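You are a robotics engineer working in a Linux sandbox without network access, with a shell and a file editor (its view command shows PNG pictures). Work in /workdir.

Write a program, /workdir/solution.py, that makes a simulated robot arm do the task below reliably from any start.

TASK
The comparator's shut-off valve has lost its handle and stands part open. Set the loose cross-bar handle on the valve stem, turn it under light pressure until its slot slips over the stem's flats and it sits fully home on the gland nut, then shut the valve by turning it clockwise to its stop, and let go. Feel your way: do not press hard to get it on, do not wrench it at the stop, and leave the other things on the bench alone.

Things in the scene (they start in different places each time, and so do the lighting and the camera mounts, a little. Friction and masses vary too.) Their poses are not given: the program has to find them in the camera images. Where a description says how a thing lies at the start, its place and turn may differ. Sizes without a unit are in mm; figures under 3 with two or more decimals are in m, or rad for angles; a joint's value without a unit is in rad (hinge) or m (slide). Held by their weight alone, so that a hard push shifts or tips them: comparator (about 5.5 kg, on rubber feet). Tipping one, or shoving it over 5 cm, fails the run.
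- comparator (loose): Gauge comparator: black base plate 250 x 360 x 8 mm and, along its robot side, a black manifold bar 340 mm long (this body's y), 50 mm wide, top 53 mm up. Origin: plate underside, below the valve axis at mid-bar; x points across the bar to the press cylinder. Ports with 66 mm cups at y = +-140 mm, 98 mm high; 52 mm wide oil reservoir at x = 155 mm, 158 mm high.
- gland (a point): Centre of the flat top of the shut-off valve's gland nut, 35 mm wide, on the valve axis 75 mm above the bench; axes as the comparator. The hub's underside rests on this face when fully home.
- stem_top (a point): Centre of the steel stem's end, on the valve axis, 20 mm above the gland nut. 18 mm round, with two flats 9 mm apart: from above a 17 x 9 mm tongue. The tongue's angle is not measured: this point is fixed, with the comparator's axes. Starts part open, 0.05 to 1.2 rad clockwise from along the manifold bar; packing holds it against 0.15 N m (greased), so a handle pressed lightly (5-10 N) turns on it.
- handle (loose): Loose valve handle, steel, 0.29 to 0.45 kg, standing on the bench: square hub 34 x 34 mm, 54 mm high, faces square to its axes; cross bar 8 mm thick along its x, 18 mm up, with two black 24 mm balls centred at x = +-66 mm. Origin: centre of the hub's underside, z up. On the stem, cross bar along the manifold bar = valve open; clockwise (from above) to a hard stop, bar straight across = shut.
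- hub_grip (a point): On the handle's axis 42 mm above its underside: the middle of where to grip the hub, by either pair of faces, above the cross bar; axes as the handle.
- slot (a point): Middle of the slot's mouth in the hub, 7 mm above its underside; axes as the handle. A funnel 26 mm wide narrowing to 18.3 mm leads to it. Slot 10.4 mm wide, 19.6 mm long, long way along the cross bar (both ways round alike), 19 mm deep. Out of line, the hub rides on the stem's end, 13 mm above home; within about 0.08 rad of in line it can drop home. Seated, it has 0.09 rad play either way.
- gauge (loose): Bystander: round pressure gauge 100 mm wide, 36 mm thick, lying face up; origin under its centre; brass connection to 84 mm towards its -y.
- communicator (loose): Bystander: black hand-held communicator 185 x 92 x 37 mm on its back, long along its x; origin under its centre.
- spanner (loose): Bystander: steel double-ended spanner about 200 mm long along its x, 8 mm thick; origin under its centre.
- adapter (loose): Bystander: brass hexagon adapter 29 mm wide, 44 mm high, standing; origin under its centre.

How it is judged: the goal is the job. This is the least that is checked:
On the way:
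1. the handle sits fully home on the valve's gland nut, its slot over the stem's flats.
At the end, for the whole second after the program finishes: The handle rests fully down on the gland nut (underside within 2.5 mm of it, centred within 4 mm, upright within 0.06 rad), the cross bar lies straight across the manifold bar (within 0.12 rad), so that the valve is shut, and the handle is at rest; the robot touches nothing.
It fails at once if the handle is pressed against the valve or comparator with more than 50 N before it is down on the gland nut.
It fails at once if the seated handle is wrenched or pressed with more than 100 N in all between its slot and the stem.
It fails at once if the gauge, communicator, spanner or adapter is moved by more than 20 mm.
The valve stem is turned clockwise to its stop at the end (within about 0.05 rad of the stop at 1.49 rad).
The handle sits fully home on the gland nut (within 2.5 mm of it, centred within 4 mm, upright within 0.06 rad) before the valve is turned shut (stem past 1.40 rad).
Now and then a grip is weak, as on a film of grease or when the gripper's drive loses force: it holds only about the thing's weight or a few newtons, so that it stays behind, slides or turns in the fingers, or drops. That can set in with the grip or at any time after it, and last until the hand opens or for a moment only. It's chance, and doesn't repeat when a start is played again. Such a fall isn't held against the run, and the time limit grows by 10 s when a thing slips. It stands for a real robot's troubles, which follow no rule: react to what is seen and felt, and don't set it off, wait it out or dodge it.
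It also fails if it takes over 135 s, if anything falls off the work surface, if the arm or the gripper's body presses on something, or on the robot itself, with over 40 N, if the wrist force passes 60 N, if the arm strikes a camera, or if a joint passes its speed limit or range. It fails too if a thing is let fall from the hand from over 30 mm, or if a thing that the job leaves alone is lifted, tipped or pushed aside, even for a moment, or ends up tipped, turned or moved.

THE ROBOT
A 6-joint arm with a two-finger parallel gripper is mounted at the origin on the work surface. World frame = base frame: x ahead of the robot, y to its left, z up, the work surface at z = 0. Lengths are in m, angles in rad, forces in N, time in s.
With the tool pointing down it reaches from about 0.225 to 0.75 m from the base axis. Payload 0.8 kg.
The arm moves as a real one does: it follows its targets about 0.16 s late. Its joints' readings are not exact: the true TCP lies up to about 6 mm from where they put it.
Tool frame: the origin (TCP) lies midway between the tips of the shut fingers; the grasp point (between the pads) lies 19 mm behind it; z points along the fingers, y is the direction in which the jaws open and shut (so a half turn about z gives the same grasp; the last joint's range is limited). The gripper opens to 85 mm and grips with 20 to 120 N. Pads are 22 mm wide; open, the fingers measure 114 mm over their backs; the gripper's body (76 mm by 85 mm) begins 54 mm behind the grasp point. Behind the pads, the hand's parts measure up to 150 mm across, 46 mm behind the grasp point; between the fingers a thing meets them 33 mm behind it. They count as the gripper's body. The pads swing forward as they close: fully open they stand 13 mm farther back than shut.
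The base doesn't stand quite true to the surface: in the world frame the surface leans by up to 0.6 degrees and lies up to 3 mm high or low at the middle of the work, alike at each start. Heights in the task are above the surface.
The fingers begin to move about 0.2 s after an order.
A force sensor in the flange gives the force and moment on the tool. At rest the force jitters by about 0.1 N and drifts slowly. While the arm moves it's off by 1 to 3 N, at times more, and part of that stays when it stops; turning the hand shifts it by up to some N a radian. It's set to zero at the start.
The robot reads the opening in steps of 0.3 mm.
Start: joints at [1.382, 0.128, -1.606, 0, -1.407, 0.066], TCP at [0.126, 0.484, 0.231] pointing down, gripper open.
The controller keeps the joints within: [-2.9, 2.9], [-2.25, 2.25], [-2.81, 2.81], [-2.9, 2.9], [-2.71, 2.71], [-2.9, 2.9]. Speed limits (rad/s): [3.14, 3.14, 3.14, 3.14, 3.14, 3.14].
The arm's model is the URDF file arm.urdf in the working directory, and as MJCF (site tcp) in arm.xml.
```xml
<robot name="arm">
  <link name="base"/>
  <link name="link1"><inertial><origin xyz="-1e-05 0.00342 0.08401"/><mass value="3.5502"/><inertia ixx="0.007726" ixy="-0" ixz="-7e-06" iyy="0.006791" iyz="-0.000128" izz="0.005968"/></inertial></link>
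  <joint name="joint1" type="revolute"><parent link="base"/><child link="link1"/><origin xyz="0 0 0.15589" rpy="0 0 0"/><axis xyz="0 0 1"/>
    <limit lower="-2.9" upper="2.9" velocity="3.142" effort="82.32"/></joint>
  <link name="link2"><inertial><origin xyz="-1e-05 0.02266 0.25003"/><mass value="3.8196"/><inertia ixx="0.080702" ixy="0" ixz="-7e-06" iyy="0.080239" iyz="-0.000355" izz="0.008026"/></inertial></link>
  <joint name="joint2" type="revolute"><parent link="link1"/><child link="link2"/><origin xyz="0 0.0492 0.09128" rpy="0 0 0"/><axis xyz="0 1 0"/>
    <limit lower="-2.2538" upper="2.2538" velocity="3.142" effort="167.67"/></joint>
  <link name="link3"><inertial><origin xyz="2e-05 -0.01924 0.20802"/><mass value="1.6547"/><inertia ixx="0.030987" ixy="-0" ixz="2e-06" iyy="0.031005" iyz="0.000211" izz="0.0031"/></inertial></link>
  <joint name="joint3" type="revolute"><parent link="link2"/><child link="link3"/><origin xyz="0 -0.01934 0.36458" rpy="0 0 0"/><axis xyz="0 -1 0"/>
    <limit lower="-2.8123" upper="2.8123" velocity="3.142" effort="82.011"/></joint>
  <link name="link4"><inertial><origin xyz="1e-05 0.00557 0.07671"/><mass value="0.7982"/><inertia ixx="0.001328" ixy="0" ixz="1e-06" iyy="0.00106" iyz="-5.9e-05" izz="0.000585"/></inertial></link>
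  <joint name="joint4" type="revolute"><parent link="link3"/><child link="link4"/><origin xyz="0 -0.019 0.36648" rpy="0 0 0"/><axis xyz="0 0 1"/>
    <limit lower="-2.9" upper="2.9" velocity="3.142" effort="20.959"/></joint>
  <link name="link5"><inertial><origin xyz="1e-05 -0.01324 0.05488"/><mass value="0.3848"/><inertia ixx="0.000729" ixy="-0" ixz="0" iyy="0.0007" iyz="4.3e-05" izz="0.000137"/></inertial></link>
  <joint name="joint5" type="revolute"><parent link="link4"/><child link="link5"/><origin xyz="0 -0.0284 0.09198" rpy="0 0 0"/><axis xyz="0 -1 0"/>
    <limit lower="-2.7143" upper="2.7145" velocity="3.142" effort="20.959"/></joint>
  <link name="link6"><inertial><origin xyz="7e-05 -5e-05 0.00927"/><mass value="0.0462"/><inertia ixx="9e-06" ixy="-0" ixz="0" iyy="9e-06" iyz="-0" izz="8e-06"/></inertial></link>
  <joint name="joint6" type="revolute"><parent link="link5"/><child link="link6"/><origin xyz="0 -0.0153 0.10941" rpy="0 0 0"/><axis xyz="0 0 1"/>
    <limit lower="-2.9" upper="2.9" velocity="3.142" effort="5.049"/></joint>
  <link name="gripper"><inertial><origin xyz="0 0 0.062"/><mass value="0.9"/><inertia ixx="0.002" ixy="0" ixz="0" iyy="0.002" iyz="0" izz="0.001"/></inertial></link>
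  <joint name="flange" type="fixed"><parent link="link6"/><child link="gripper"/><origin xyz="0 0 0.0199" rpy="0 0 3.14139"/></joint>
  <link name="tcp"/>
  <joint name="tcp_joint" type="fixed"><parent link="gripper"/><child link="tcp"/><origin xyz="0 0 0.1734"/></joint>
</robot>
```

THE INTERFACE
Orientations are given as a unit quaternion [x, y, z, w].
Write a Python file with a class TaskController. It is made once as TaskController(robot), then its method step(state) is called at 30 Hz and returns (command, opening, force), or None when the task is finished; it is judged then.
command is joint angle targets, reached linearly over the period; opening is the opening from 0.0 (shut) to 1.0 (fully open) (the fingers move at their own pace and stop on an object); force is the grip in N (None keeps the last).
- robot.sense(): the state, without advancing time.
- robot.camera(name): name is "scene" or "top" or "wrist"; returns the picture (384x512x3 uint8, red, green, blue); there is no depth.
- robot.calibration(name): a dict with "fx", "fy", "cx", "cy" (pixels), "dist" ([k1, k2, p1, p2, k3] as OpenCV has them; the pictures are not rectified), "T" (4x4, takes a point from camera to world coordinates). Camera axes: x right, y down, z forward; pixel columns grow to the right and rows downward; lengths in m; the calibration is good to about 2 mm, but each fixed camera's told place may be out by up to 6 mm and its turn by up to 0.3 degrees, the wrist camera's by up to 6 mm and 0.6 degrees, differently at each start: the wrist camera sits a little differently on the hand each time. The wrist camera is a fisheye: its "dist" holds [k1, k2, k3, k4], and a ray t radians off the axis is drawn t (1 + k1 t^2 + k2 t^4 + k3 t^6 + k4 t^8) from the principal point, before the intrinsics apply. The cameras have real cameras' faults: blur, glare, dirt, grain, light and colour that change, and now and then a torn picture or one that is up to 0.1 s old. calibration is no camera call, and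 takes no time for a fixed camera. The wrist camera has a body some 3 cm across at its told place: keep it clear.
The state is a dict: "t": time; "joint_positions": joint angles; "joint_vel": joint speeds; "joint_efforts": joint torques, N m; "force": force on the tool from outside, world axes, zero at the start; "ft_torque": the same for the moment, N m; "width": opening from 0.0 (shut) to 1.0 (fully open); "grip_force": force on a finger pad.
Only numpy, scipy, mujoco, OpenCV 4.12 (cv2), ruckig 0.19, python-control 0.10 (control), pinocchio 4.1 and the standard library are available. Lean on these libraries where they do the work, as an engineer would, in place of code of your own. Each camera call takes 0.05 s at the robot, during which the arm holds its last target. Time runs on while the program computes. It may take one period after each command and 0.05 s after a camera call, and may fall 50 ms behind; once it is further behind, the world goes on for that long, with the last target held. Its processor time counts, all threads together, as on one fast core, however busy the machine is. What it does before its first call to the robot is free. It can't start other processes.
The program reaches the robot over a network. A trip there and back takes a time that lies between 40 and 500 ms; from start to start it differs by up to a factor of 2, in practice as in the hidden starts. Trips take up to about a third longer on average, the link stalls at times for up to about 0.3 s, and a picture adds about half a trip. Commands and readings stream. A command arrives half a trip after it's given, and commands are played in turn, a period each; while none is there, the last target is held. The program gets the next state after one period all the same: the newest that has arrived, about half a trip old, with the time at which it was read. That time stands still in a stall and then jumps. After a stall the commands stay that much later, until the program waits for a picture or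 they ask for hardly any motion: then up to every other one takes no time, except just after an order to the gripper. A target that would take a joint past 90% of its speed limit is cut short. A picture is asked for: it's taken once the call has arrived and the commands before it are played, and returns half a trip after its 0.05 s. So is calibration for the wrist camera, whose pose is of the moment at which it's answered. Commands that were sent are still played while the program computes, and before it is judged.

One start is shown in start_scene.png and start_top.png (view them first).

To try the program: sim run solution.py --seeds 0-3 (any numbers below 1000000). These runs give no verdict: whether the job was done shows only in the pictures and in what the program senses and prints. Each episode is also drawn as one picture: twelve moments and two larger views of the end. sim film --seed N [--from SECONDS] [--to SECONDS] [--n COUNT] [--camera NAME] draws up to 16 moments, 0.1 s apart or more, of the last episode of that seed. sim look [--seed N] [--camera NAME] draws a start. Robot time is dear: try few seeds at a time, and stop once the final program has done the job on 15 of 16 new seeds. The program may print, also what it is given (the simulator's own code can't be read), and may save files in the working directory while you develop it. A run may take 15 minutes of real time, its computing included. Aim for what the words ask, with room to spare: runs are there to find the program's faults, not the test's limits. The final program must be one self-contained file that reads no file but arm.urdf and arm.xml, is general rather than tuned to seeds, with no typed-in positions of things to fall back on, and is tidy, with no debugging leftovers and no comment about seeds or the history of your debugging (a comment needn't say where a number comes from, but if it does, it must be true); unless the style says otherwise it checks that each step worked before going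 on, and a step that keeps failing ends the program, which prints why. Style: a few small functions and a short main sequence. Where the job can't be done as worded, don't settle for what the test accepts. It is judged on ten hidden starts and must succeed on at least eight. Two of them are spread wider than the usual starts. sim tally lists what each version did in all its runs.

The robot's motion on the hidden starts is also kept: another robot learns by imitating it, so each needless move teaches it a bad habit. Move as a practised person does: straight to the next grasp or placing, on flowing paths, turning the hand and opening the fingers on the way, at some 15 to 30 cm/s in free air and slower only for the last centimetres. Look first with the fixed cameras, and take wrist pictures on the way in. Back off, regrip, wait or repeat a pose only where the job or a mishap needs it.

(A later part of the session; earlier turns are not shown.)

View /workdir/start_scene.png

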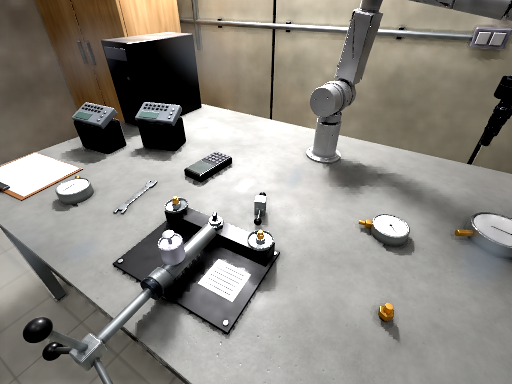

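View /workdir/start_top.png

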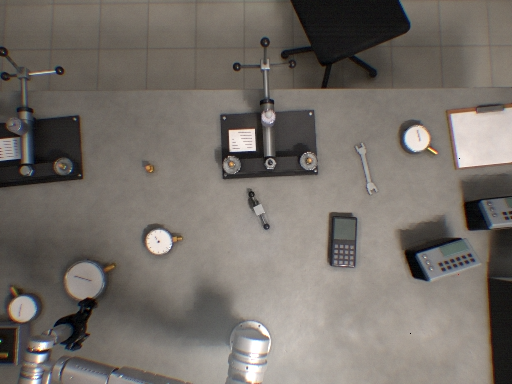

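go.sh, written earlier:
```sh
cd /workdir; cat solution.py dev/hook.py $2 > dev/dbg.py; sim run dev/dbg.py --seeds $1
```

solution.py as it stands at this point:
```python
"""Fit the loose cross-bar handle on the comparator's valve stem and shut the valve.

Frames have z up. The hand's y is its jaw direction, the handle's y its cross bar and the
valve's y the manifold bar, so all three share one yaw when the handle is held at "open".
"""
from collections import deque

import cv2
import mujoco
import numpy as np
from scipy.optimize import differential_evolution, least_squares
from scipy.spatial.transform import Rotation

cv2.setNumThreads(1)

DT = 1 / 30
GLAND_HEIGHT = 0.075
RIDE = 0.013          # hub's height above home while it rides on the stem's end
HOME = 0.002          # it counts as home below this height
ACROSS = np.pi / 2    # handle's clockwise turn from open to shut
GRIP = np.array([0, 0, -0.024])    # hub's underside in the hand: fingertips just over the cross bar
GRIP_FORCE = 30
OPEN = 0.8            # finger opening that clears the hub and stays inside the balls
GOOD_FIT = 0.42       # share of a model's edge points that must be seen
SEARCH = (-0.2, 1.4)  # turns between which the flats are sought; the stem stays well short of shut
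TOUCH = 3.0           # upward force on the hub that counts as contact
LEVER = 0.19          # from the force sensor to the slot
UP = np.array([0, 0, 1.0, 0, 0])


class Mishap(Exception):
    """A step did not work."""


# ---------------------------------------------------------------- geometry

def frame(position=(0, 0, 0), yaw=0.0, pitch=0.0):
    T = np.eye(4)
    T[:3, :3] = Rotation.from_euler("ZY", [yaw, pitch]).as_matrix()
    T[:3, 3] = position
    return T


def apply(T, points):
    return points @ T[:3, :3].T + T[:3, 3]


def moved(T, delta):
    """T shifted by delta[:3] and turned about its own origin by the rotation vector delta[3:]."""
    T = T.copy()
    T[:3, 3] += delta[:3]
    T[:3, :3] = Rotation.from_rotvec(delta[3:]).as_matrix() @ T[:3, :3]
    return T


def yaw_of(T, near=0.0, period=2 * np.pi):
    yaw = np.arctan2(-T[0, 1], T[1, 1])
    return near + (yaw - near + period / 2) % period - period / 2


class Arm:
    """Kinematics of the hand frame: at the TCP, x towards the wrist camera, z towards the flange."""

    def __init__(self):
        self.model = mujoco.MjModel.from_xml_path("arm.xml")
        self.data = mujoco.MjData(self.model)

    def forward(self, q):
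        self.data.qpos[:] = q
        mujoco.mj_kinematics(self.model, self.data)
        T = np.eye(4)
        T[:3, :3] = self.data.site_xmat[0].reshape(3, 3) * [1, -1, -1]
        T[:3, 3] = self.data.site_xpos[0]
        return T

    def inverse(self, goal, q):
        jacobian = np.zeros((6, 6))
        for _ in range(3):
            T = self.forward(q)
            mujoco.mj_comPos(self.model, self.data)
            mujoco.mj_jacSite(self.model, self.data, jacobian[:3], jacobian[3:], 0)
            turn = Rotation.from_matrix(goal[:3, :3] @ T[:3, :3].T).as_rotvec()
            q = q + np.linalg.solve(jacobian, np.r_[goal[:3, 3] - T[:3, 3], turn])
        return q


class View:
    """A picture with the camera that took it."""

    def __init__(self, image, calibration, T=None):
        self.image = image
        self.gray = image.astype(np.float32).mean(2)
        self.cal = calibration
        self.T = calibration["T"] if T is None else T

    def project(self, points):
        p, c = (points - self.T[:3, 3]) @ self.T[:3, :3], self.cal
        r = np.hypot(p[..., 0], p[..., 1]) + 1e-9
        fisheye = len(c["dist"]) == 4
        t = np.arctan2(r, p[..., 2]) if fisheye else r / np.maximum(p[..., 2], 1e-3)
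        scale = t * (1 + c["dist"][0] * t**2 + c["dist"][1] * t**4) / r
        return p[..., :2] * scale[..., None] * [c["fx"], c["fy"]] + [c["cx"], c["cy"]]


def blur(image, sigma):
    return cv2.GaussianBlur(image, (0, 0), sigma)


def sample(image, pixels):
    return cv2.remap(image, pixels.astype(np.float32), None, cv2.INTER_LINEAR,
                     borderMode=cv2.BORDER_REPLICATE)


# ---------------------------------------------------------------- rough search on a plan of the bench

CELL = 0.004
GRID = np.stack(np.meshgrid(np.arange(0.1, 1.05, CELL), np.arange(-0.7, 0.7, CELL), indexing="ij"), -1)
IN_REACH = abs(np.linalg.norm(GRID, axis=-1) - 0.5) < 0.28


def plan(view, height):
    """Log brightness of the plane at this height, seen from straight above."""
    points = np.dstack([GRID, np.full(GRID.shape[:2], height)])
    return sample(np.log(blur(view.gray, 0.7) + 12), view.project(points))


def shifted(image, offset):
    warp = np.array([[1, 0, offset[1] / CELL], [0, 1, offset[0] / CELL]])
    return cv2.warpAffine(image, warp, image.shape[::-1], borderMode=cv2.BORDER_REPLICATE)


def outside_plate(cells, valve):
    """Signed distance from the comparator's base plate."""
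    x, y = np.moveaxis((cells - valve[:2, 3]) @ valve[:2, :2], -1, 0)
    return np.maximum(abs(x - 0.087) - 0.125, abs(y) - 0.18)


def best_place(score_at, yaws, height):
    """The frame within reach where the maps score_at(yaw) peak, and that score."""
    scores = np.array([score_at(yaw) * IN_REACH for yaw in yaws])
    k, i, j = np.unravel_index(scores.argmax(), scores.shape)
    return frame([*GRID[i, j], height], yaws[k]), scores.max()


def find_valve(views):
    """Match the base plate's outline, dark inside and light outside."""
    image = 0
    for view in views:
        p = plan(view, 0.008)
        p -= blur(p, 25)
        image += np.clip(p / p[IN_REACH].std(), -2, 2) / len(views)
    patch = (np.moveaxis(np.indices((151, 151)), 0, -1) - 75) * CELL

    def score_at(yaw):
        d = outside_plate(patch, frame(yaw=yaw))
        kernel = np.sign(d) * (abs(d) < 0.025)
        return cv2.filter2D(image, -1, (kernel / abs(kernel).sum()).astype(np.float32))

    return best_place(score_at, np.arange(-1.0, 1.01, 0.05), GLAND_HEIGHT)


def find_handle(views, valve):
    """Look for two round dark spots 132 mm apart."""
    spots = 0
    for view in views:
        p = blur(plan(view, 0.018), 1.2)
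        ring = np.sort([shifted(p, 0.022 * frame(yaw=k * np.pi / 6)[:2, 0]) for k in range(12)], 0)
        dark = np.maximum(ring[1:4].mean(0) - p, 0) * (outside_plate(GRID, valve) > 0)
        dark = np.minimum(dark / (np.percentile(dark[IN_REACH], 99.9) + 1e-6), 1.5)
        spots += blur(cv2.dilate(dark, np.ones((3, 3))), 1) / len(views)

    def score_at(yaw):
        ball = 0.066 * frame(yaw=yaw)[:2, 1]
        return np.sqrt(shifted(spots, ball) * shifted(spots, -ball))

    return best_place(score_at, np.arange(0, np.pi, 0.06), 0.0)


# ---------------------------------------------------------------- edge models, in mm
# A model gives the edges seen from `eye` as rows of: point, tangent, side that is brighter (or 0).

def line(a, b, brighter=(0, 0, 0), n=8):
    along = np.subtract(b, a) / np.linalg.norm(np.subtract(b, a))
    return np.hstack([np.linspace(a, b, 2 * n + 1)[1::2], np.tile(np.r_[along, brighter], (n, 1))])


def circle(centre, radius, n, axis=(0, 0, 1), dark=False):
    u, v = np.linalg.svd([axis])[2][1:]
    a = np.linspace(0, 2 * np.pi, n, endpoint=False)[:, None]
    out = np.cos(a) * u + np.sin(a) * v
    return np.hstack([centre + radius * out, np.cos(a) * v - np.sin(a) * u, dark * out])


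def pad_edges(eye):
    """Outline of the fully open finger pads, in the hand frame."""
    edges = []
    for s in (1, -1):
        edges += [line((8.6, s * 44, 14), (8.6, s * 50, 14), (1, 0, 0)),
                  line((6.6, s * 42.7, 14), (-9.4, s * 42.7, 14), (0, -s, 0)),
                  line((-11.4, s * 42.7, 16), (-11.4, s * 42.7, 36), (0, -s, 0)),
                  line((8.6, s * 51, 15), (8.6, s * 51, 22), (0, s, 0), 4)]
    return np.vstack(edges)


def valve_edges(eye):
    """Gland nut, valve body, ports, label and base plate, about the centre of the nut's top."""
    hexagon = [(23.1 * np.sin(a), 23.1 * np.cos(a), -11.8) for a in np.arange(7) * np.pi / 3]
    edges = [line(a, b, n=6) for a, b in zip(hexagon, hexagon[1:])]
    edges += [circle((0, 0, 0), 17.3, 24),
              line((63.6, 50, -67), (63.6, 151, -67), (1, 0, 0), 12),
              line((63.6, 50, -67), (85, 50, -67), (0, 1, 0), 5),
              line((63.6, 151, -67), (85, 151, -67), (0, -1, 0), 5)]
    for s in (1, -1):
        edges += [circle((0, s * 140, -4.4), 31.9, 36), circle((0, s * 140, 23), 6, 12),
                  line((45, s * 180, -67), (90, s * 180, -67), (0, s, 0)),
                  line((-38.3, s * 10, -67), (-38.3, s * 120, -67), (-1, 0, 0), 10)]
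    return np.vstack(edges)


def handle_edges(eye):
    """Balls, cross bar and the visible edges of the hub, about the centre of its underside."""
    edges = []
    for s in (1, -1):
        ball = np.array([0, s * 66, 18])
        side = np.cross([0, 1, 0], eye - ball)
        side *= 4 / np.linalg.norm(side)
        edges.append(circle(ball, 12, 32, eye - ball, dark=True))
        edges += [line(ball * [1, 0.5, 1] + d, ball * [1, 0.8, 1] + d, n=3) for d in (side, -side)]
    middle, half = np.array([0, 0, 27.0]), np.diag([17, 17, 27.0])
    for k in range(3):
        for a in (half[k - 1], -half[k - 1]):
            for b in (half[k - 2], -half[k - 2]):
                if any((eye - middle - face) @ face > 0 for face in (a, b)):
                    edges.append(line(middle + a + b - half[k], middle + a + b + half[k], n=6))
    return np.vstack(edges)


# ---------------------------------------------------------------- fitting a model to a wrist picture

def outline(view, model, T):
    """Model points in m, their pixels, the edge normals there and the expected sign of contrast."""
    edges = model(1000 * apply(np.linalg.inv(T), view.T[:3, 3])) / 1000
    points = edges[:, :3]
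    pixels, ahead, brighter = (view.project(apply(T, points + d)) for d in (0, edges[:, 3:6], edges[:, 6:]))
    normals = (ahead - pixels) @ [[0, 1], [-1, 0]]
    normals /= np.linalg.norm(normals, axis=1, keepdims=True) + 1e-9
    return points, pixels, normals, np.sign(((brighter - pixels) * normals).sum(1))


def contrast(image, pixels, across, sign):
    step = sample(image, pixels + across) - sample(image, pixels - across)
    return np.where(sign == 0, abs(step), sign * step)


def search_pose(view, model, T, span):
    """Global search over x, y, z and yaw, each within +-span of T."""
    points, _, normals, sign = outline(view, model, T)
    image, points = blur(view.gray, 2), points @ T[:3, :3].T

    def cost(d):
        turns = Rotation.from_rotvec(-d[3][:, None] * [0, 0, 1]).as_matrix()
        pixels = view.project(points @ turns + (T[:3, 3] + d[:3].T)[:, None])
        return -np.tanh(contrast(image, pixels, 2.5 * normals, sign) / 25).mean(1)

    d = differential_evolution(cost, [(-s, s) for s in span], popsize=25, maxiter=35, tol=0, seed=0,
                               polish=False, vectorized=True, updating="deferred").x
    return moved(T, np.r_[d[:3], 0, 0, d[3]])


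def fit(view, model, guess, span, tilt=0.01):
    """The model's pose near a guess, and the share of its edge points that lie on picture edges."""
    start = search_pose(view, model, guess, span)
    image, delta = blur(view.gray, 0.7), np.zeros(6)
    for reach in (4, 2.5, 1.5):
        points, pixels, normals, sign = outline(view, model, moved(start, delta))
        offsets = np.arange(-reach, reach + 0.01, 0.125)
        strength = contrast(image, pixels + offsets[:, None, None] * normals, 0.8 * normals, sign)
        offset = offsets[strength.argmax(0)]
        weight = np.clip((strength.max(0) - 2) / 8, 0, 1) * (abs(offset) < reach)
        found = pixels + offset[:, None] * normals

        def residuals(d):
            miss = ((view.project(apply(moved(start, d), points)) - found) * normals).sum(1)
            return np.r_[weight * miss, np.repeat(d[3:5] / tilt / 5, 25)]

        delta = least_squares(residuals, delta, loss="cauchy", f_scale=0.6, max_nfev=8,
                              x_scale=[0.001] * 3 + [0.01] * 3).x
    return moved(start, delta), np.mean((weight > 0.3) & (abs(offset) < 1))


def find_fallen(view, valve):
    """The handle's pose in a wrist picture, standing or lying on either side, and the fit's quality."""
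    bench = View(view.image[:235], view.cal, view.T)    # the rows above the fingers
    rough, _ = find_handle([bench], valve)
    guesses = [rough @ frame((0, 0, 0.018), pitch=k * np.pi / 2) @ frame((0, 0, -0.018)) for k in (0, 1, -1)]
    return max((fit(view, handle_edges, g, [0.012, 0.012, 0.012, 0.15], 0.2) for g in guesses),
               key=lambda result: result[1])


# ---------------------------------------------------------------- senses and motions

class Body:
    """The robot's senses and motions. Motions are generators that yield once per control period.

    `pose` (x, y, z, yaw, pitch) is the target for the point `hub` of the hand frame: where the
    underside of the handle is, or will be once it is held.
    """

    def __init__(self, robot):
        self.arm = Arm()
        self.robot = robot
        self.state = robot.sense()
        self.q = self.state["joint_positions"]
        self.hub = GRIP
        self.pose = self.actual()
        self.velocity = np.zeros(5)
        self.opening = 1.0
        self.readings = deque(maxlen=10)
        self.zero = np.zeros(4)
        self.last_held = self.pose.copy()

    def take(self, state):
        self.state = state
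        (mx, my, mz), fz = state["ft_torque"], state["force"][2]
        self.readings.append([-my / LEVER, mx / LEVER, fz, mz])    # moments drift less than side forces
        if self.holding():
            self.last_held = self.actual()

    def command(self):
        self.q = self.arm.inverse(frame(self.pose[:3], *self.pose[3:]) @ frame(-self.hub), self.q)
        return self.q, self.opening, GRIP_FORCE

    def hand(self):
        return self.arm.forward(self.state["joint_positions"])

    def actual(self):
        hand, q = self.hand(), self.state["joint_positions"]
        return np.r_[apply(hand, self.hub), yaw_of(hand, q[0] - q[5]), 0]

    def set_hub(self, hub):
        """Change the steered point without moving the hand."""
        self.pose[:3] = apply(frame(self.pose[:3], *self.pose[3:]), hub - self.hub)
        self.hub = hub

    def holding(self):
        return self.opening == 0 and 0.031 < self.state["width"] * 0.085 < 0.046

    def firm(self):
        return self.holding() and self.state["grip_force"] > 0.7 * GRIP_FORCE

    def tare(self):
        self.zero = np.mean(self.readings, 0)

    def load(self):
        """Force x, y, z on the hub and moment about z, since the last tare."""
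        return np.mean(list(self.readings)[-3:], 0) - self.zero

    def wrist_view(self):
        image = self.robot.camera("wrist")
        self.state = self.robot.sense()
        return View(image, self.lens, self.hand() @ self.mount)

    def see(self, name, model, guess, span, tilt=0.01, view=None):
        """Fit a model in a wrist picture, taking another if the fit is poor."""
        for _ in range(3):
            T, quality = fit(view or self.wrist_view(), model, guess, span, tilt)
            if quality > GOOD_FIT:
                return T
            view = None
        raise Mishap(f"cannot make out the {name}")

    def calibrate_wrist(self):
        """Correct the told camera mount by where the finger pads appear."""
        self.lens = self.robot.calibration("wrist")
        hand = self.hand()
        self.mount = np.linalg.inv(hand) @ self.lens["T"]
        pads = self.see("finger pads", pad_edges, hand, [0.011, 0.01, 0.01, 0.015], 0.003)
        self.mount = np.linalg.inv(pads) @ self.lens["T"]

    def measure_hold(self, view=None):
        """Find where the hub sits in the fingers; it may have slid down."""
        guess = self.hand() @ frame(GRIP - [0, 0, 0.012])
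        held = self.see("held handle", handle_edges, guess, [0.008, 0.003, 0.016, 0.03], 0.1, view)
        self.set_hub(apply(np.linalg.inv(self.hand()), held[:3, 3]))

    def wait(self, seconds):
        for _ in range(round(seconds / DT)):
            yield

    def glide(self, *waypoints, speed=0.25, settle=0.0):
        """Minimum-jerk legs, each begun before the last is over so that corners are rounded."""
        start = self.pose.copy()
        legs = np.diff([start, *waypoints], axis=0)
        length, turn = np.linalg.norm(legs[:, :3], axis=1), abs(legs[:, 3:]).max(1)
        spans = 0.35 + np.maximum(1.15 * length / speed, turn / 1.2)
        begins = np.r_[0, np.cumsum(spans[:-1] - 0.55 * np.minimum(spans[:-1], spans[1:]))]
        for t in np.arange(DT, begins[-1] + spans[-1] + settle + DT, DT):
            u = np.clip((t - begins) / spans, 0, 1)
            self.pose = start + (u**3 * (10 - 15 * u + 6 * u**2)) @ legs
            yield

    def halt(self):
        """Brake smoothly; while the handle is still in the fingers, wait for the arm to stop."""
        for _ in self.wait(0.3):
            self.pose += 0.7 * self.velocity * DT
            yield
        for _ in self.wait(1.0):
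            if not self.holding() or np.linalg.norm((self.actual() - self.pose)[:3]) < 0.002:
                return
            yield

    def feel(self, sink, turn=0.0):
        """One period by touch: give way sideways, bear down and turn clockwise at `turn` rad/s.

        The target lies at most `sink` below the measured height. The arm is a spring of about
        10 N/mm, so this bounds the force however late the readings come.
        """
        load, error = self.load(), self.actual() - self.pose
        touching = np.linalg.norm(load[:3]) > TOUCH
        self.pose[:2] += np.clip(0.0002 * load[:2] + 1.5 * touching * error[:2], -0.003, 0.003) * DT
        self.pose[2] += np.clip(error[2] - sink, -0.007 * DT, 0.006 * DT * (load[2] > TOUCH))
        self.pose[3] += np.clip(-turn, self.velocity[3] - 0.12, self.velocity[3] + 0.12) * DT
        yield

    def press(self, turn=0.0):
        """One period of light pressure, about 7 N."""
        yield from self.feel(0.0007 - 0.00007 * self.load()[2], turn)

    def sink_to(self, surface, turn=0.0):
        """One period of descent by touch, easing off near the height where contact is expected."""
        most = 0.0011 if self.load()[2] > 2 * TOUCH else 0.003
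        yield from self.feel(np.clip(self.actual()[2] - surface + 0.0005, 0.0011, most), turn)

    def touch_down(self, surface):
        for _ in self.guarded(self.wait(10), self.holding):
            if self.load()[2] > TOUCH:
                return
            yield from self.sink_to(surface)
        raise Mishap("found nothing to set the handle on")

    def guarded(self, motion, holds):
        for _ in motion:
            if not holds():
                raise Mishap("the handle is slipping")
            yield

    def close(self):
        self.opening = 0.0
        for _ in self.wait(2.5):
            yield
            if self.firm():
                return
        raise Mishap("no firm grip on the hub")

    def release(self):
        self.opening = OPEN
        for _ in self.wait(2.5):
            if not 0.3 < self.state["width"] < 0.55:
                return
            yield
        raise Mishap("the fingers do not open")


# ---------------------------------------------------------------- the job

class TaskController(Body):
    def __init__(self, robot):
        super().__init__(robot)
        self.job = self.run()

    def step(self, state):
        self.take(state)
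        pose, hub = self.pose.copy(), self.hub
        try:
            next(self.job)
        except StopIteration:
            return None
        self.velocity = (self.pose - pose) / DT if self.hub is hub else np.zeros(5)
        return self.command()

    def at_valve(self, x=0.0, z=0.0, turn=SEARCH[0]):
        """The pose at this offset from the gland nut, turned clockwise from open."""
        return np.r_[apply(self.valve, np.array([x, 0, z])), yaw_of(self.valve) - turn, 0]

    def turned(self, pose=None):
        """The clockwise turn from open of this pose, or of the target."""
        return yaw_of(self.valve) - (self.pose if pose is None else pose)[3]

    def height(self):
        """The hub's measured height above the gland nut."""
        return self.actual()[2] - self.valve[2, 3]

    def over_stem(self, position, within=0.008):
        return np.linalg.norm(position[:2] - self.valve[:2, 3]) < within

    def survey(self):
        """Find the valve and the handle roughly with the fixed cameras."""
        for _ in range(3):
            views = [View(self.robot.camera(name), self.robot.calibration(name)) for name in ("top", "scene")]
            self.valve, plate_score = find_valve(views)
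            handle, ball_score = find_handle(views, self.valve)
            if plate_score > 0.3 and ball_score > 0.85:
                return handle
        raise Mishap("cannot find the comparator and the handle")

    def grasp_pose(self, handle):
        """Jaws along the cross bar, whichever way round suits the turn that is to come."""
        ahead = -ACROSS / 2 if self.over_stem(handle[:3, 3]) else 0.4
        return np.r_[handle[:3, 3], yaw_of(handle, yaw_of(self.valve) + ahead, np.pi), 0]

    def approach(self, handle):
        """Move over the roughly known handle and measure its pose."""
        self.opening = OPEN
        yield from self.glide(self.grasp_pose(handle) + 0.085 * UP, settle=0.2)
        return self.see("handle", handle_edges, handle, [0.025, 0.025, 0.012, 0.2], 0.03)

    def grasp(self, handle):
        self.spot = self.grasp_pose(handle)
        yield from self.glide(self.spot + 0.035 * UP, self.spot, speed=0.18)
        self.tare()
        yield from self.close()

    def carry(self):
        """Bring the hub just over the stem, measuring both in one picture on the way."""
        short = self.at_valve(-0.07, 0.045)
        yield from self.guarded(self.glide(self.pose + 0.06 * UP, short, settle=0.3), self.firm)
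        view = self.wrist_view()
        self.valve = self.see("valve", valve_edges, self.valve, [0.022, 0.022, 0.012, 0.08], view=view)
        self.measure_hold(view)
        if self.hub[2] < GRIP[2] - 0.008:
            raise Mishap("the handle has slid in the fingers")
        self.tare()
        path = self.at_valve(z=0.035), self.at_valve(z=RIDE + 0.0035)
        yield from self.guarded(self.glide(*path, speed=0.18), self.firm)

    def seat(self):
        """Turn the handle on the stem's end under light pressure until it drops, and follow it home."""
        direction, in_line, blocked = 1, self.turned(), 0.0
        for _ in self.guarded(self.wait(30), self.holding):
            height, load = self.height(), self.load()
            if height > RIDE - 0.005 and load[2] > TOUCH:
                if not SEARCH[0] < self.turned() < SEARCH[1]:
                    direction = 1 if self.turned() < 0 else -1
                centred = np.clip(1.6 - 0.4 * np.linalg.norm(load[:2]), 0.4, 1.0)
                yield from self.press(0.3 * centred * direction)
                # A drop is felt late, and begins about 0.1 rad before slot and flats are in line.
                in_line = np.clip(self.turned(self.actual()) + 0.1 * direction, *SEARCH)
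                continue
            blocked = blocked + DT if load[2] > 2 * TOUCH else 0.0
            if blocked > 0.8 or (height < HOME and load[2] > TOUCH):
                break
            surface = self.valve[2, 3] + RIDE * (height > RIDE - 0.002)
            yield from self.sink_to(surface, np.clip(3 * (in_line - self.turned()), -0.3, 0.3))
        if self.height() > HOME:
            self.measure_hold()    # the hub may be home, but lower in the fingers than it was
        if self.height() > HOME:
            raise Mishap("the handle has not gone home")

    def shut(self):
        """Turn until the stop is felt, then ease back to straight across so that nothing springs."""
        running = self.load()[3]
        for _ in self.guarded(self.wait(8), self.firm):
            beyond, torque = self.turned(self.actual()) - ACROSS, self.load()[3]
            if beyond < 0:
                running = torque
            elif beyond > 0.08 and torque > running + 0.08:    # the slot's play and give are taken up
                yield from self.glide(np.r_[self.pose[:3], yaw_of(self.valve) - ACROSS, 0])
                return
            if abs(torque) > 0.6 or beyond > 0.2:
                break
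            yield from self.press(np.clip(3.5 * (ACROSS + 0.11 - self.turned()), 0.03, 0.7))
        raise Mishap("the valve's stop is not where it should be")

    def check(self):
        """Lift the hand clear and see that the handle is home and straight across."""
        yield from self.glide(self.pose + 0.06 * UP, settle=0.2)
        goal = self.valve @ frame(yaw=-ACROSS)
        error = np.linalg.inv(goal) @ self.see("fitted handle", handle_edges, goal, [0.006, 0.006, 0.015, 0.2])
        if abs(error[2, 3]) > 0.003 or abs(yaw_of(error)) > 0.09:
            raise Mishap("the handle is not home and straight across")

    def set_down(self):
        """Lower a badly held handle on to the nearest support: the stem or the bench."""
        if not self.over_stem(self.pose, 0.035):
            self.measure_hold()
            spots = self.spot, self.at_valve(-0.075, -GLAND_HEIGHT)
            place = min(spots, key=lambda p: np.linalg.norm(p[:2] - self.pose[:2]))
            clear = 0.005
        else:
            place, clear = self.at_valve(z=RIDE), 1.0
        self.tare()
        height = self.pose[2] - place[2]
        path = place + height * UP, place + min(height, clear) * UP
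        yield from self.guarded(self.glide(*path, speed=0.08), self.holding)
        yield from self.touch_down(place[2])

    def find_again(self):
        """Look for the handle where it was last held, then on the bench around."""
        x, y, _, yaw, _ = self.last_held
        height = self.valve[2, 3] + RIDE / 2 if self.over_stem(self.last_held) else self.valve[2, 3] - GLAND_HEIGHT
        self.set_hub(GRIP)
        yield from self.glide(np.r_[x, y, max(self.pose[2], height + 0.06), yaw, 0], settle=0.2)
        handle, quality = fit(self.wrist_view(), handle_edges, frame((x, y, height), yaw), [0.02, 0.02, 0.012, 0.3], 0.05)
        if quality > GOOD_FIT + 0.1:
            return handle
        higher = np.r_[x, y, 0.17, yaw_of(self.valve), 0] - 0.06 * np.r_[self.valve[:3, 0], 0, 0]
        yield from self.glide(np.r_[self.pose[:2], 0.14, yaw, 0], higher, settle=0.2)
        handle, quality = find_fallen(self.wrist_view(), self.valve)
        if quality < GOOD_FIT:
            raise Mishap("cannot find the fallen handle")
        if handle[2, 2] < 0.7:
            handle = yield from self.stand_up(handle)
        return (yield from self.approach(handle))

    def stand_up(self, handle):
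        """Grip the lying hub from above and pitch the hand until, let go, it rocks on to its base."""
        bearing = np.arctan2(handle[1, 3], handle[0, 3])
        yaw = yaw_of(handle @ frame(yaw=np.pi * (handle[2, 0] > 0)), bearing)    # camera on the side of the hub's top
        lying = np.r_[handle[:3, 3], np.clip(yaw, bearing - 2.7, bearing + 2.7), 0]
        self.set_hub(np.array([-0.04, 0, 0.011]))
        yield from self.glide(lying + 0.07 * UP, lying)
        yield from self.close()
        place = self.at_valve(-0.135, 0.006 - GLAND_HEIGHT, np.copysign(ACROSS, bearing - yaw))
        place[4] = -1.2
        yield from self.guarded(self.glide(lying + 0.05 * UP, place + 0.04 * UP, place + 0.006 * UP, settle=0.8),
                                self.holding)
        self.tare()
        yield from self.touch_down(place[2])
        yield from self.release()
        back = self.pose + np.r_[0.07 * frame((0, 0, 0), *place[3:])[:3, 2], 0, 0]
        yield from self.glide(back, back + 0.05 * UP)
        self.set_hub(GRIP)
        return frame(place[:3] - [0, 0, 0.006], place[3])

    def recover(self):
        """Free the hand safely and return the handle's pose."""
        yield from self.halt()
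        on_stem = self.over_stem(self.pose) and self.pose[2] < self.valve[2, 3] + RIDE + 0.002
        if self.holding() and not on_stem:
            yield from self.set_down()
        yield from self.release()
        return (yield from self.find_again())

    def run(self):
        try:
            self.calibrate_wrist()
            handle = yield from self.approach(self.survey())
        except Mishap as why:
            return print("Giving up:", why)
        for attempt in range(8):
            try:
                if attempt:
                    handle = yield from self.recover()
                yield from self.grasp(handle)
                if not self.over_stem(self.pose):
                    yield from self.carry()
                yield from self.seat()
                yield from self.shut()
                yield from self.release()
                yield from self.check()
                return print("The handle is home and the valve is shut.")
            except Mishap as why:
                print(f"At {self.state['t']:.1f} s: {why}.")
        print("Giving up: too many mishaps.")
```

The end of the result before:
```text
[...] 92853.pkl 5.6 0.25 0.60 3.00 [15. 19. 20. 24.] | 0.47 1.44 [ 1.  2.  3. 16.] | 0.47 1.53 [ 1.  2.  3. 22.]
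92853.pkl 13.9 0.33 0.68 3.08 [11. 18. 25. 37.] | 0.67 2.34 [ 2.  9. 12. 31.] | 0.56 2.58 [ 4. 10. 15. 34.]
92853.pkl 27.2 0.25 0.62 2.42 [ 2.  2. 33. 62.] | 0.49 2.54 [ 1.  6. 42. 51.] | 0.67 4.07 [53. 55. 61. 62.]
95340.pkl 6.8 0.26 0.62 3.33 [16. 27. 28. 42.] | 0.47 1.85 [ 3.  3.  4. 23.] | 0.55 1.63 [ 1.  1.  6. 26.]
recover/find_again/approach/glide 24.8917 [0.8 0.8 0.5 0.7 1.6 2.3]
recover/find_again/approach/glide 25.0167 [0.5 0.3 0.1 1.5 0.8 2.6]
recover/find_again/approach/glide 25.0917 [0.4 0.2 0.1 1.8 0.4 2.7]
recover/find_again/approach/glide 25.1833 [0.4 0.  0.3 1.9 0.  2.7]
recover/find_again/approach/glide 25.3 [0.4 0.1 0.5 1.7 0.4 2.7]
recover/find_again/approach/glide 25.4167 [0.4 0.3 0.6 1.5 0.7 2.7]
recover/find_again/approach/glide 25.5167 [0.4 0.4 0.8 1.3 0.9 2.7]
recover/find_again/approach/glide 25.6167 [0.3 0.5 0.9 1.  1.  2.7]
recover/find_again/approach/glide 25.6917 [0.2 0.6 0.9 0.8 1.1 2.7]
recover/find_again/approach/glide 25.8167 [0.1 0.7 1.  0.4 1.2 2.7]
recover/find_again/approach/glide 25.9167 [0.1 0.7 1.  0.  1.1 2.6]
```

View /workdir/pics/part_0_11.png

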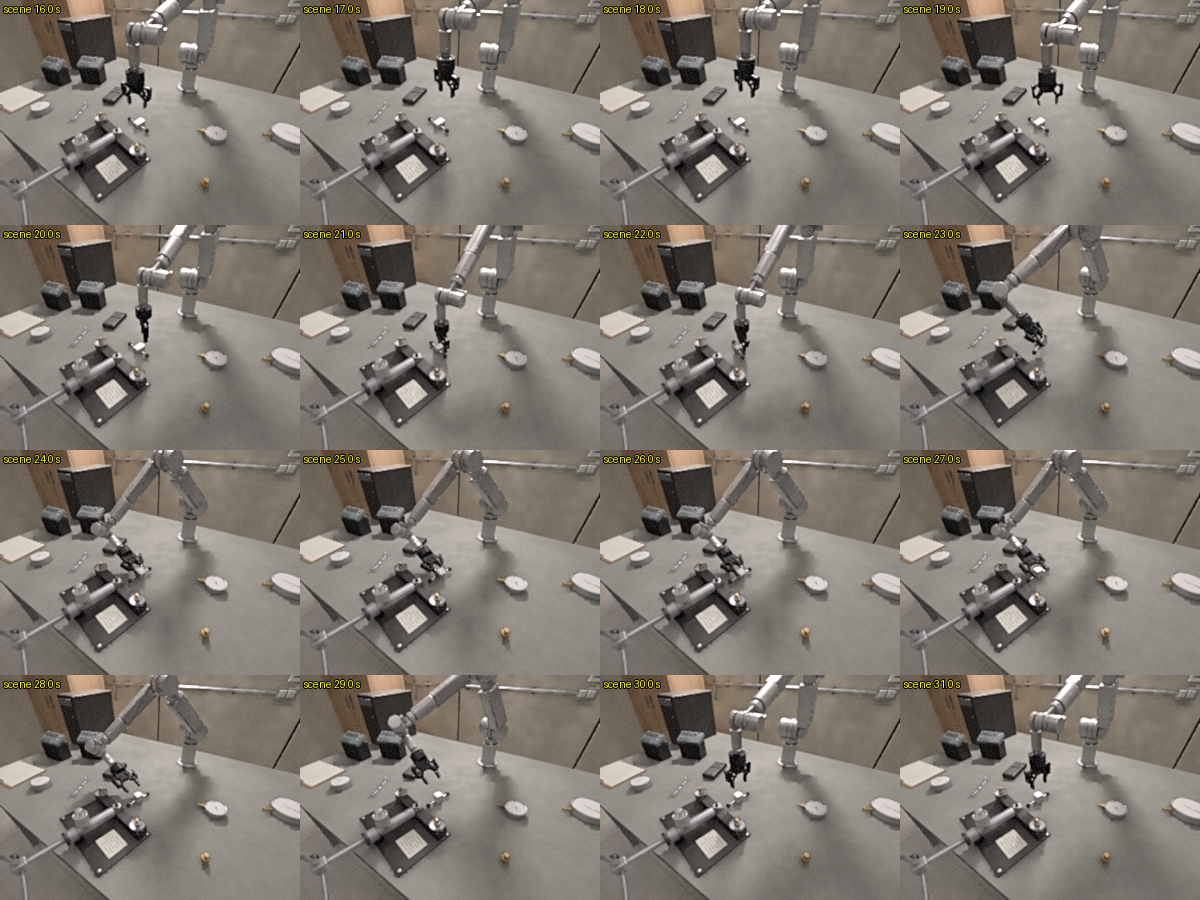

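```bash
cd /workdir; python3 - <<'E'
s=open('solution.py').read()
def between(a,b,new):
    global s
    i=s.index(a); j=s.index(b,i) if b else len(s); s=s[:i]+new+s[j:]
def rep(a,b):
    global s
    assert a in s,a
    s=s.replace(a,b)
rep('''    """A step did not work."""
''','''    """A step did not work, and may be tried again."""


class Stuck(Exception):
    """There is nothing left to try."""
''')
between('def handle_edges','# ------','''def hub_edges(eye):
    """The hub's visible edges, six points each, about the centre of its underside."""
    middle, half, edges = np.array([0, 0, 27.0]), np.diag([17, 17, 27.0]), []
    for k in range(3):
        for a, b in product((half[k - 1], -half[k - 1]), (half[k - 2], -half[k - 2])):
            if any((eye - middle - face) @ face > 0 for face in (a, b)):
                edges.append(line(middle + a + b - half[k], middle + a + b + half[k], n=6))
    return np.vstack(edges)


def handle_edges(eye):
    """Hub, balls and cross bar."""
    edges = [hub_edges(eye)]
    for s in (1, -1):
        ball = np.array([0, s * 66, 18])
        side = np.cross([0, 1, 0], eye - ball)
        side *= 4 / np.linalg.norm(side)
        edges.append(circle(ball, 12, 32, eye - ball, dark=True))
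        edges += [line(ball * [1, 0.5, 1] + d, ball * [1, 0.8, 1] + d, n=3) for d in (side, -side)]
    return np.vstack(edges)


''')
rep('from collections import deque\n','from collections import deque\nfrom itertools import product\n')
between('def find_fallen','# ------','''def upper_face_contrast(view, handle):
    """How clearly all four edges of the hub's uppermost face show."""
    points, pixels, normals, sign = outline(view, hub_edges, handle)
    offsets = np.linspace(-1, 1, 5)[:, None, None]
    strength = contrast(blur(view.gray, 0.7), pixels + offsets * normals, normals, sign).max(0)
    upper = np.argsort(apply(handle, points)[:, 2].reshape(-1, 6).mean(1))[-4:]
    return np.log1p(np.median(strength.reshape(-1, 6)[upper], 1)).mean()


def fit_dropped(view, rough):
    """The pose of a handle that stands or lies on either side near `rough`, or None."""
    guesses = [rough @ frame((0, 0, 0.018), pitch=k * np.pi / 2) @ frame((0, 0, -0.018)) for k in (0, 1, -1)]
    fits = [fit(view, handle_edges, guess, [0.02, 0.02, 0.012, 0.25], 0.1) for guess in guesses]
    best = max(quality for _, quality in fits)
    if best < GOOD_FIT + 0.05:
        return None
    return max((T for T, quality in fits if quality > 0.7 * best), key=lambda T: upper_face_contrast(view, T))


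''')
rep('abs(legs[:, 3:]).max(1)','abs(legs[:, 3:]).sum(1)')
rep('TOUCH = 3.0 ','TOUCH = 3.3 ')
rep('''        guess = self.hand() @ frame(GRIP''','''        if not self.holding():
            raise Mishap("the handle has dropped")
        guess = self.hand() @ frame(GRIP''')
between('    def touch_down','    def guarded','''    def touch_down(self):
        """Lower the held handle by touch until something bears it."""
        for _ in self.guarded(self.wait(10), self.holding):
            if self.load()[2] > TOUCH:
                return
            yield from self.feel(0.0025)
        raise Mishap("found nothing to set the handle on")

''')
rep('''        self.last_held = self.pose.copy()
''','''        self.last_known = None    # where the handle was last seen or held
''')
rep('self.last_held = self.actual()','self.last_known = self.actual()')
rep('''        except StopIteration:
            return None
''','''        except StopIteration:
            return None
        except (Mishap, Stuck) as why:
            print(f"Giving up: {why}.")
            return None
''')
rep('''        self.job = self.run()
''','''        self.start_pose = self.pose.copy()
        self.valve = self.picked_at = None
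        self.job = self.run()
''')
rep('raise Mishap("cannot find the comparator','raise Stuck("cannot find the comparator')
rep('''        ahead = -ACROSS / 2 if self.over_stem(handle[:3, 3]) else 0.4
        return np.r_[handle[:3, 3], yaw_of(handle, yaw_of(self.valve) + ahead, np.pi), 0]''','''        turn = ACROSS / 2 if self.over_stem(handle[:3, 3]) else np.clip(self.turned(), -0.4, 0.4)
        return np.r_[handle[:3, 3], yaw_of(handle, yaw_of(self.valve) - turn, np.pi), 0]''')
rep('''        yield from self.glide(self.grasp_pose(handle) + 0.085 * UP, settle=0.2)''','''        self.last_known = self.grasp_pose(handle)
        yield from self.glide(self.last_known + 0.085 * UP, settle=0.2)''')
rep('self.spot','self.picked_at')
rep('RIDE + 0.0035','RIDE + 0.002')
rep('self.wait(30), self.holding','self.wait(20), self.holding')
between('    def set_down','','''    # ---- after a mishap

    def set_down(self):
        """Lower a badly held handle on to the nearest support: the stem if it is sliding, or the bench."""
        places = [self.picked_at, self.at_valve(-0.075, -GLAND_HEIGHT)]
        if not self.firm():
            places.append(self.at_valve(z=RIDE))
        place = min(places, key=lambda p: np.linalg.norm(p[:2] - self.pose[:2]))
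        if self.firm() and self.over_stem(self.pose, 0.035):
            yield from self.glide(self.pose + 0.025 * UP, settle=0.8)
        self.tare()
        height = self.pose[2] - place[2]
        path = place + height * UP, place + min(height, 0.022) * UP
        yield from self.guarded(self.glide(*path, speed=0.1), self.holding)
        yield from self.touch_down()

    def search_bench(self, position):
        """Look for the handle from high over this position."""
        behind = position[:2] - 0.07 * self.valve[:2, 0]
        risen = np.r_[self.pose[:2], max(self.pose[2], 0.14), self.pose[3:]]
        yield from self.glide(risen, np.r_[behind, 0.17, yaw_of(self.valve), 0], settle=0.2)
        view = self.wrist_view()
        above_fingers = View(view.image[:235], view.cal, view.T)
        return fit_dropped(view, find_handle([above_fingers], self.valve)[0])

    def find_again(self):
        """Look where the handle was left, then on the bench around, then with the fixed cameras."""
        self.set_hub(GRIP)
        x, y, z, yaw, _ = self.last_known
        support = self.valve[2, 3] + (RIDE / 2 if self.over_stem(self.last_known) else -GLAND_HEIGHT)
        if z < support + 0.045:
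            yield from self.glide(np.r_[x, y, max(self.pose[2], support + 0.06), yaw, 0], settle=0.2)
            handle = fit_dropped(self.wrist_view(), frame((x, y, support), yaw))
            if handle is not None:
                return handle
        handle = yield from self.search_bench(self.last_known)
        if handle is None:
            yield from self.glide(self.start_pose)
            handle = yield from self.search_bench(self.survey()[:3, 3])
        if handle is None:
            raise Stuck("cannot find the handle")
        return (yield from self.approach(handle)) if upright(handle) else handle

    def stand_up(self, handle):
        """Grip the lying hub from above and pitch the hand until, let go, the hub rocks on to its base."""
        bearing = np.arctan2(handle[1, 3], handle[0, 3])
        yaw = yaw_of(handle @ frame(yaw=np.pi * (handle[2, 0] > 0)), bearing)    # camera towards the hub's top
        lying = np.r_[handle[:3, 3], np.clip(yaw, bearing - 2.7, bearing + 2.7), 0]
        place = self.at_valve(-0.135, 0.009 - GLAND_HEIGHT, np.copysign(ACROSS, bearing - yaw))
        place[4] = -1.2
        self.set_hub(np.array([-0.04, 0, 0.011]))
        yield from self.glide(lying + 0.09 * UP, lying)
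        yield from self.close()
        path = lying + 0.06 * UP, place + 0.05 * UP, place + 0.003 * UP
        yield from self.guarded(self.glide(*path, settle=0.8), self.holding)
        self.tare()
        yield from self.touch_down()
        yield from self.release()
        back = self.pose + np.r_[0.07 * frame((0, 0, 0), *place[3:])[:3, 2], 0, 0]
        yield from self.glide(back, back + 0.03 * UP)

    def recover(self):
        """Free the hand safely and return the pose of the handle, upright."""
        yield from self.halt()
        on_stem = self.over_stem(self.pose) and self.height() < RIDE + 0.002
        if self.holding() and not on_stem:
            yield from self.set_down()
        yield from self.release()
        handle = yield from self.find_again()
        if not upright(handle):
            yield from self.stand_up(handle)
            handle = yield from self.find_again()
        if not upright(handle):
            raise Mishap("the handle has fallen over again")
        return handle

    # ---- main sequence

    def run(self):
        self.calibrate_wrist()
        locate = self.approach(self.survey())
        for _ in range(8):
            try:
                handle = yield from locate
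                yield from self.grasp(handle)
                if not self.over_stem(self.pose):
                    yield from self.carry()
                yield from self.seat()
                yield from self.shut()
                yield from self.release()
                yield from self.check()
                print("The handle is home and the valve is shut.")
                return
            except Mishap as why:
                print(f"At {self.state['t']:.1f} s: {why}.")
                locate = self.recover()
        raise Stuck("too many mishaps")
''')
rep('''class Arm:''','''def upright(T):
    return T[2, 2] > 0.7


class Arm:''')
open('solution.py','w').write(s)
E
sed -i 's/s.at=\[30,42,55,36\]\[.*%4\]/s.at={92853:42,9145:70,11376:80}.get(int(_LOG["views"][0][0].astype(int).sum())%100000,22)/' dev/inj.py
bash dev/go.sh 11-14 dev/inj.py
```

```text
seed 11: ran (66.53 s, 1.82 s of it while the program computed)
  peaks (forces smoothed over 0.04 s; joint_speed as a share of its limit): {'wrist_N': 9.45, 'joint_speed': 0.52}
  printed:
    1.0 pad_edges q 1.00 [127.  479.5 230.1] [1.314e+00 1.000e-03 0.000e+00] d [ 1.  -4.4 -0.9]
    drop at 70
    6.8 handle_edges q 0.69 [420.6  51.5   1. ] [ 1.22  -0.002 -0.026] d [ 4.6 -4.5  1. ]
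    11.5 valve_edges q 0.71 [678.  -77.6  78.9] [-0.235  0.009 -0.008] d [10.  -9.6  3.9]
    11.5 handle_edges q 0.82 [601.5 -50.7 121. ] [-0.042  0.    -0.015] d [ 1.5 -0.3 13. ]
    At 12.7 s: the handle is slipping.
    14.7 handle_edges q 0.20 [669.  -96.1  75.5] [-0.168  0.008  0.018] d [ -2.4 -21.2  -9.9]
    14.7 handle_edges q 0.21 [654.4 -94.6  87. ] [-0.328  1.466 -0.095] d [  1.  -20.4 -16.4]
    14.7 handle_edges q 0.12 [702.5 -97.5 105.2] [ 0.826 -1.477 -0.961] d [ 13.2 -21.9   1.8]
    16.6 handle_edges q 0.66 [525.5 -78.7  13.9] [1.104 0.024 0.042] d [-2.5  1.3 13.9]
    16.6 handle_edges q 0.72 [520.2 -94.2  35.8] [1.406 1.545 0.293] d [ 1.6  1.1 17.8]
    16.6 handle_edges q 0.62 [535.  -62.5  33.8] [-0.683 -1.544  1.792] d [-2.4  2.2 15.8]
    29.6 handle_edges q 0.56 [ 5.495e+02 -4.930e+01  5.000e-01] [ 1.319 -0.026 -0.027] d [ 3.2 -2.8 -3.3]
    29.6 handle_edges q 0.69 [544.4 -66.9  18.5] [ 0.043  1.54  -1.277] d [ 2.3 -2.9 -3.3]
    29.6 handle_edges q 0.56 [553.4 -32.1  16.9] [ 1.54  -1.444 -0.222] d [ 2.9 -3.1 -4.9]
    At 29.6 s: the handle has fallen over again.
    31.5 handle_edges q 0.59 [549.4 -47.1   1.1] [ 1.321 -0.032 -0.023] d [ 3.1 -0.6 -2.8]
    31.5 handle_edges q 0.71 [544.3 -65.2  18.6] [ 0.172  1.542 -1.15 ] d [ 2.2 -1.1 -3.3]
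    31.5 handle_edges q 0.54 [553.2 -30.2  18.2] [ 1.835 -1.52  -0.515] d [ 2.8 -1.1 -3.7]
    44.4 handle_edges q 0.72 [546.5 -58.8   2. ] [ 1.334  0.002 -0.025] d [  0.1 -12.3  -1.9]
    44.4 handle_edges q 0.52 [541.9 -76.   21.7] [-1.601  1.487 -2.931] d [ -0.3 -12.   -0.2]
    44.4 handle_edges q 0.56 [550.1 -41.2  19.2] [ 1.907 -1.52  -0.572] d [ -0.4 -12.2  -2.6]
    49.5 valve_edges q 0.80 [677.4 -77.1  78.4] [-0.232  0.007 -0.009] d [-0.6  0.5 -0.4]
    49.5 handle_edges q 0.81 [612.7 -61.2 125.4] [-0.029 -0.001 -0.013] d [ 2.4 -0.2 12.9]
    64.9 handle_edges q 0.72 [676.1 -76.1  79.2] [-1.803e+00 -1.000e-03 -9.000e-03] d [-1.3  1.1  0.8]
    The handle is home and the valve is shut.
    /workdir/data/r_9145.pkl hub [  2.4  -0.1 -23.1]
seed 12: ran (21.67 s, 1.05 s of it while the program computed)
  peaks (forces smoothed over 0.04 s; joint_speed as a share of its limit): {'wrist_N': 5.57, 'joint_speed': 0.43}
  printed:
    0.6 pad_edges q 1.00 [126.7 486.6 235. ] [ 1.312  0.    -0.   ] d [0.7 2.7 3.9]
    drop at 42
    5.7 handle_edges q 0.62 [475.   -6.7   2. ] [2.183e+00 2.000e-03 0.000e+00] d [ -1.  -10.7   2. ]
    9.8 valve_edges q 0.65 [624.6  24.8  78.4] [-0.157  0.013  0.001] d [ 0.6 -7.2  3.4]
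    At 9.8 s: the handle has dropped.
    11.8 handle_edges q 0.21 [ 712.6 -208.   -28.5] [ 1.408 -0.011 -0.036] d [ 12.6 -20.  -28.5]
    11.8 handle_edges q 0.15 [ 702.5 -205.4   19.5] [-0.576  1.544 -1.977] d [7.  0.1 1.5]
    11.8 handle_edges q 0.22 [ 719.  -200.9  -27.1] [ 2.373 -1.477 -0.947] d [ 14.5 -30.4 -45.1]
    19.9 handle_edges q 0.27 [ 666.7 -164.8    2.9] [1.244 0.008 0.083] d [-5.3  3.2  2.9]
    19.9 handle_edges q 0.32 [ 667.8 -194.4   -1. ] [ 1.118  1.511 -0.223] d [  0.3  -8.9 -19. ]
    19.9 handle_edges q 0.35 [ 679.4 -149.3   14.1] [ 0.4   -1.436  0.858] d [ 3.   1.2 -3.9]
    Giving up: cannot find the handle.
    /workdir/data/r_92853.pkl hub [  0.   0. -24.]
seed 13: ran (55.03 s, 1.46 s of it while the program computed)
  peaks (forces smoothed over 0.04 s; joint_speed as a share of its limit): {'wrist_N': 8.9, 'joint_speed': 0.59}
  printed:
    1.0 pad_edges q 1.00 [129.6 483.6 234.2] [ 1.31  0.   -0.  ] d [ 3.6 -0.2  3.1]
    drop at 80
    6.3 handle_edges q 0.71 [437.7 164.5   2.5] [ 0.854 -0.009 -0.02 ] d [-2.3 -3.5  2.5]
    11.4 valve_edges q 0.74 [692.7 -56.2  79.7] [-0.115  0.006 -0.005] d [-3.3 -4.2  4.7]
    11.4 handle_edges q 0.86 [626.6 -44.5 120.4] [ 0.109 -0.017 -0.003] d [ 0.4  0.2 12.4]
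    At 13.1 s: the handle is slipping.
    15.1 handle_edges q 0.20 [672.8 -74.3  79.2] [0.19  0.021 0.016] d [-19.2 -18.3  -7. ]
    15.1 handle_edges q 0.25 [656.3 -74.9 100.2] [-0.961  1.529 -1.177] d [-17.8 -17.4  -4.1]
    15.1 handle_edges q 0.23 [691.5 -70.5  98.9] [-0.713 -1.54   0.903] d [-18.4 -16.   -5.4]
    17.2 handle_edges q 0.58 [592.1 -56.2  -2.4] [2.654 0.004 0.067] d [-3.9  3.8 -2.4]
    17.2 handle_edges q 0.70 [608.7 -64.5  17.7] [-1.627  1.552  2.019] d [-3.   4.2 -0.3]
    17.2 handle_edges q 0.58 [577.2 -46.9  19. ] [-0.188 -1.512  2.825] d [-3.   4.5  1. ]
    32.7 handle_edges q 0.69 [560.7 -52.1   2.9] [ 1.461  0.01  -0.025] d [  2.4 -11.2  -1.8]
    32.7 handle_edges q 0.47 [558.8 -69.7  21.9] [-2.056  1.55   2.777] d [  2.6 -10.9  -0.8]
    32.7 handle_edges q 0.63 [562.5 -34.1  20.4] [ 1.77  -1.519 -0.312] d [  2.1 -11.   -2.4]
    37.8 valve_edges q 0.75 [692.5 -55.8  79.8] [-0.113  0.005 -0.006] d [-0.2  0.4  0. ]
    37.8 handle_edges q 0.84 [625.5 -47.6 125.6] [ 0.092 -0.012 -0.005] d [ 2.   0.4 12.4]
    53.4 handle_edges q 0.71 [692.  -56.6  79.8] [-1.682 -0.012  0.002] d [-0.5 -0.8  0. ]
    The handle is home and the valve is shut.
    /workdir/data/r_11376.pkl hub [  2.    0.2 -23.6]
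seed 14: stopped at 15.61 s: the arm or the gripper's body pressed on something with over 40 N (gripper body on comparator_c4) (15.61 s, 0.53 s of it while the program computed)
  peaks (forces smoothed over 0.04 s; joint_speed as a share of its limit): {'wrist_N': 29.64, 'joint_speed': 0.49}
  printed:
    1.0 pad_edges q 1.00 [127.2 481.5 232.5] [1.316 0.    0.   ] d [ 1.2 -2.3  1.5]
    drop at 22
    7.1 handle_edges q 0.62 [552.1  68.8   3. ] [ 2.612  0.005 -0.008] d [  4.1 -11.2   3. ]
    At 10.6 s: the handle is slipping.
    13.1 handle_edges q 0.56 [567.9 -15.3   4.1] [ 2.97   0.    -0.043] d [3.9 0.7 4.1]
    13.1 handle_edges q 0.55 [585.1 -19.2  20.7] [ 2.069  1.509 -0.905] d [3.5 0.4 2.7]
    13.1 handle_edges q 0.59 [550.  -13.3  19.2] [-2.933 -1.416 -0.386] d [ 3.6 -0.9  1.2]
seed 11 drawn, picture: /workdir/pics/film_36_11.png
seed 12 drawn, picture: /workdir/pics/film_36_12.png
seed 13 drawn, picture: /workdir/pics/film_36_13.png
seed 14 drawn, picture: /workdir/pics/film_36_14.png
4 run
```

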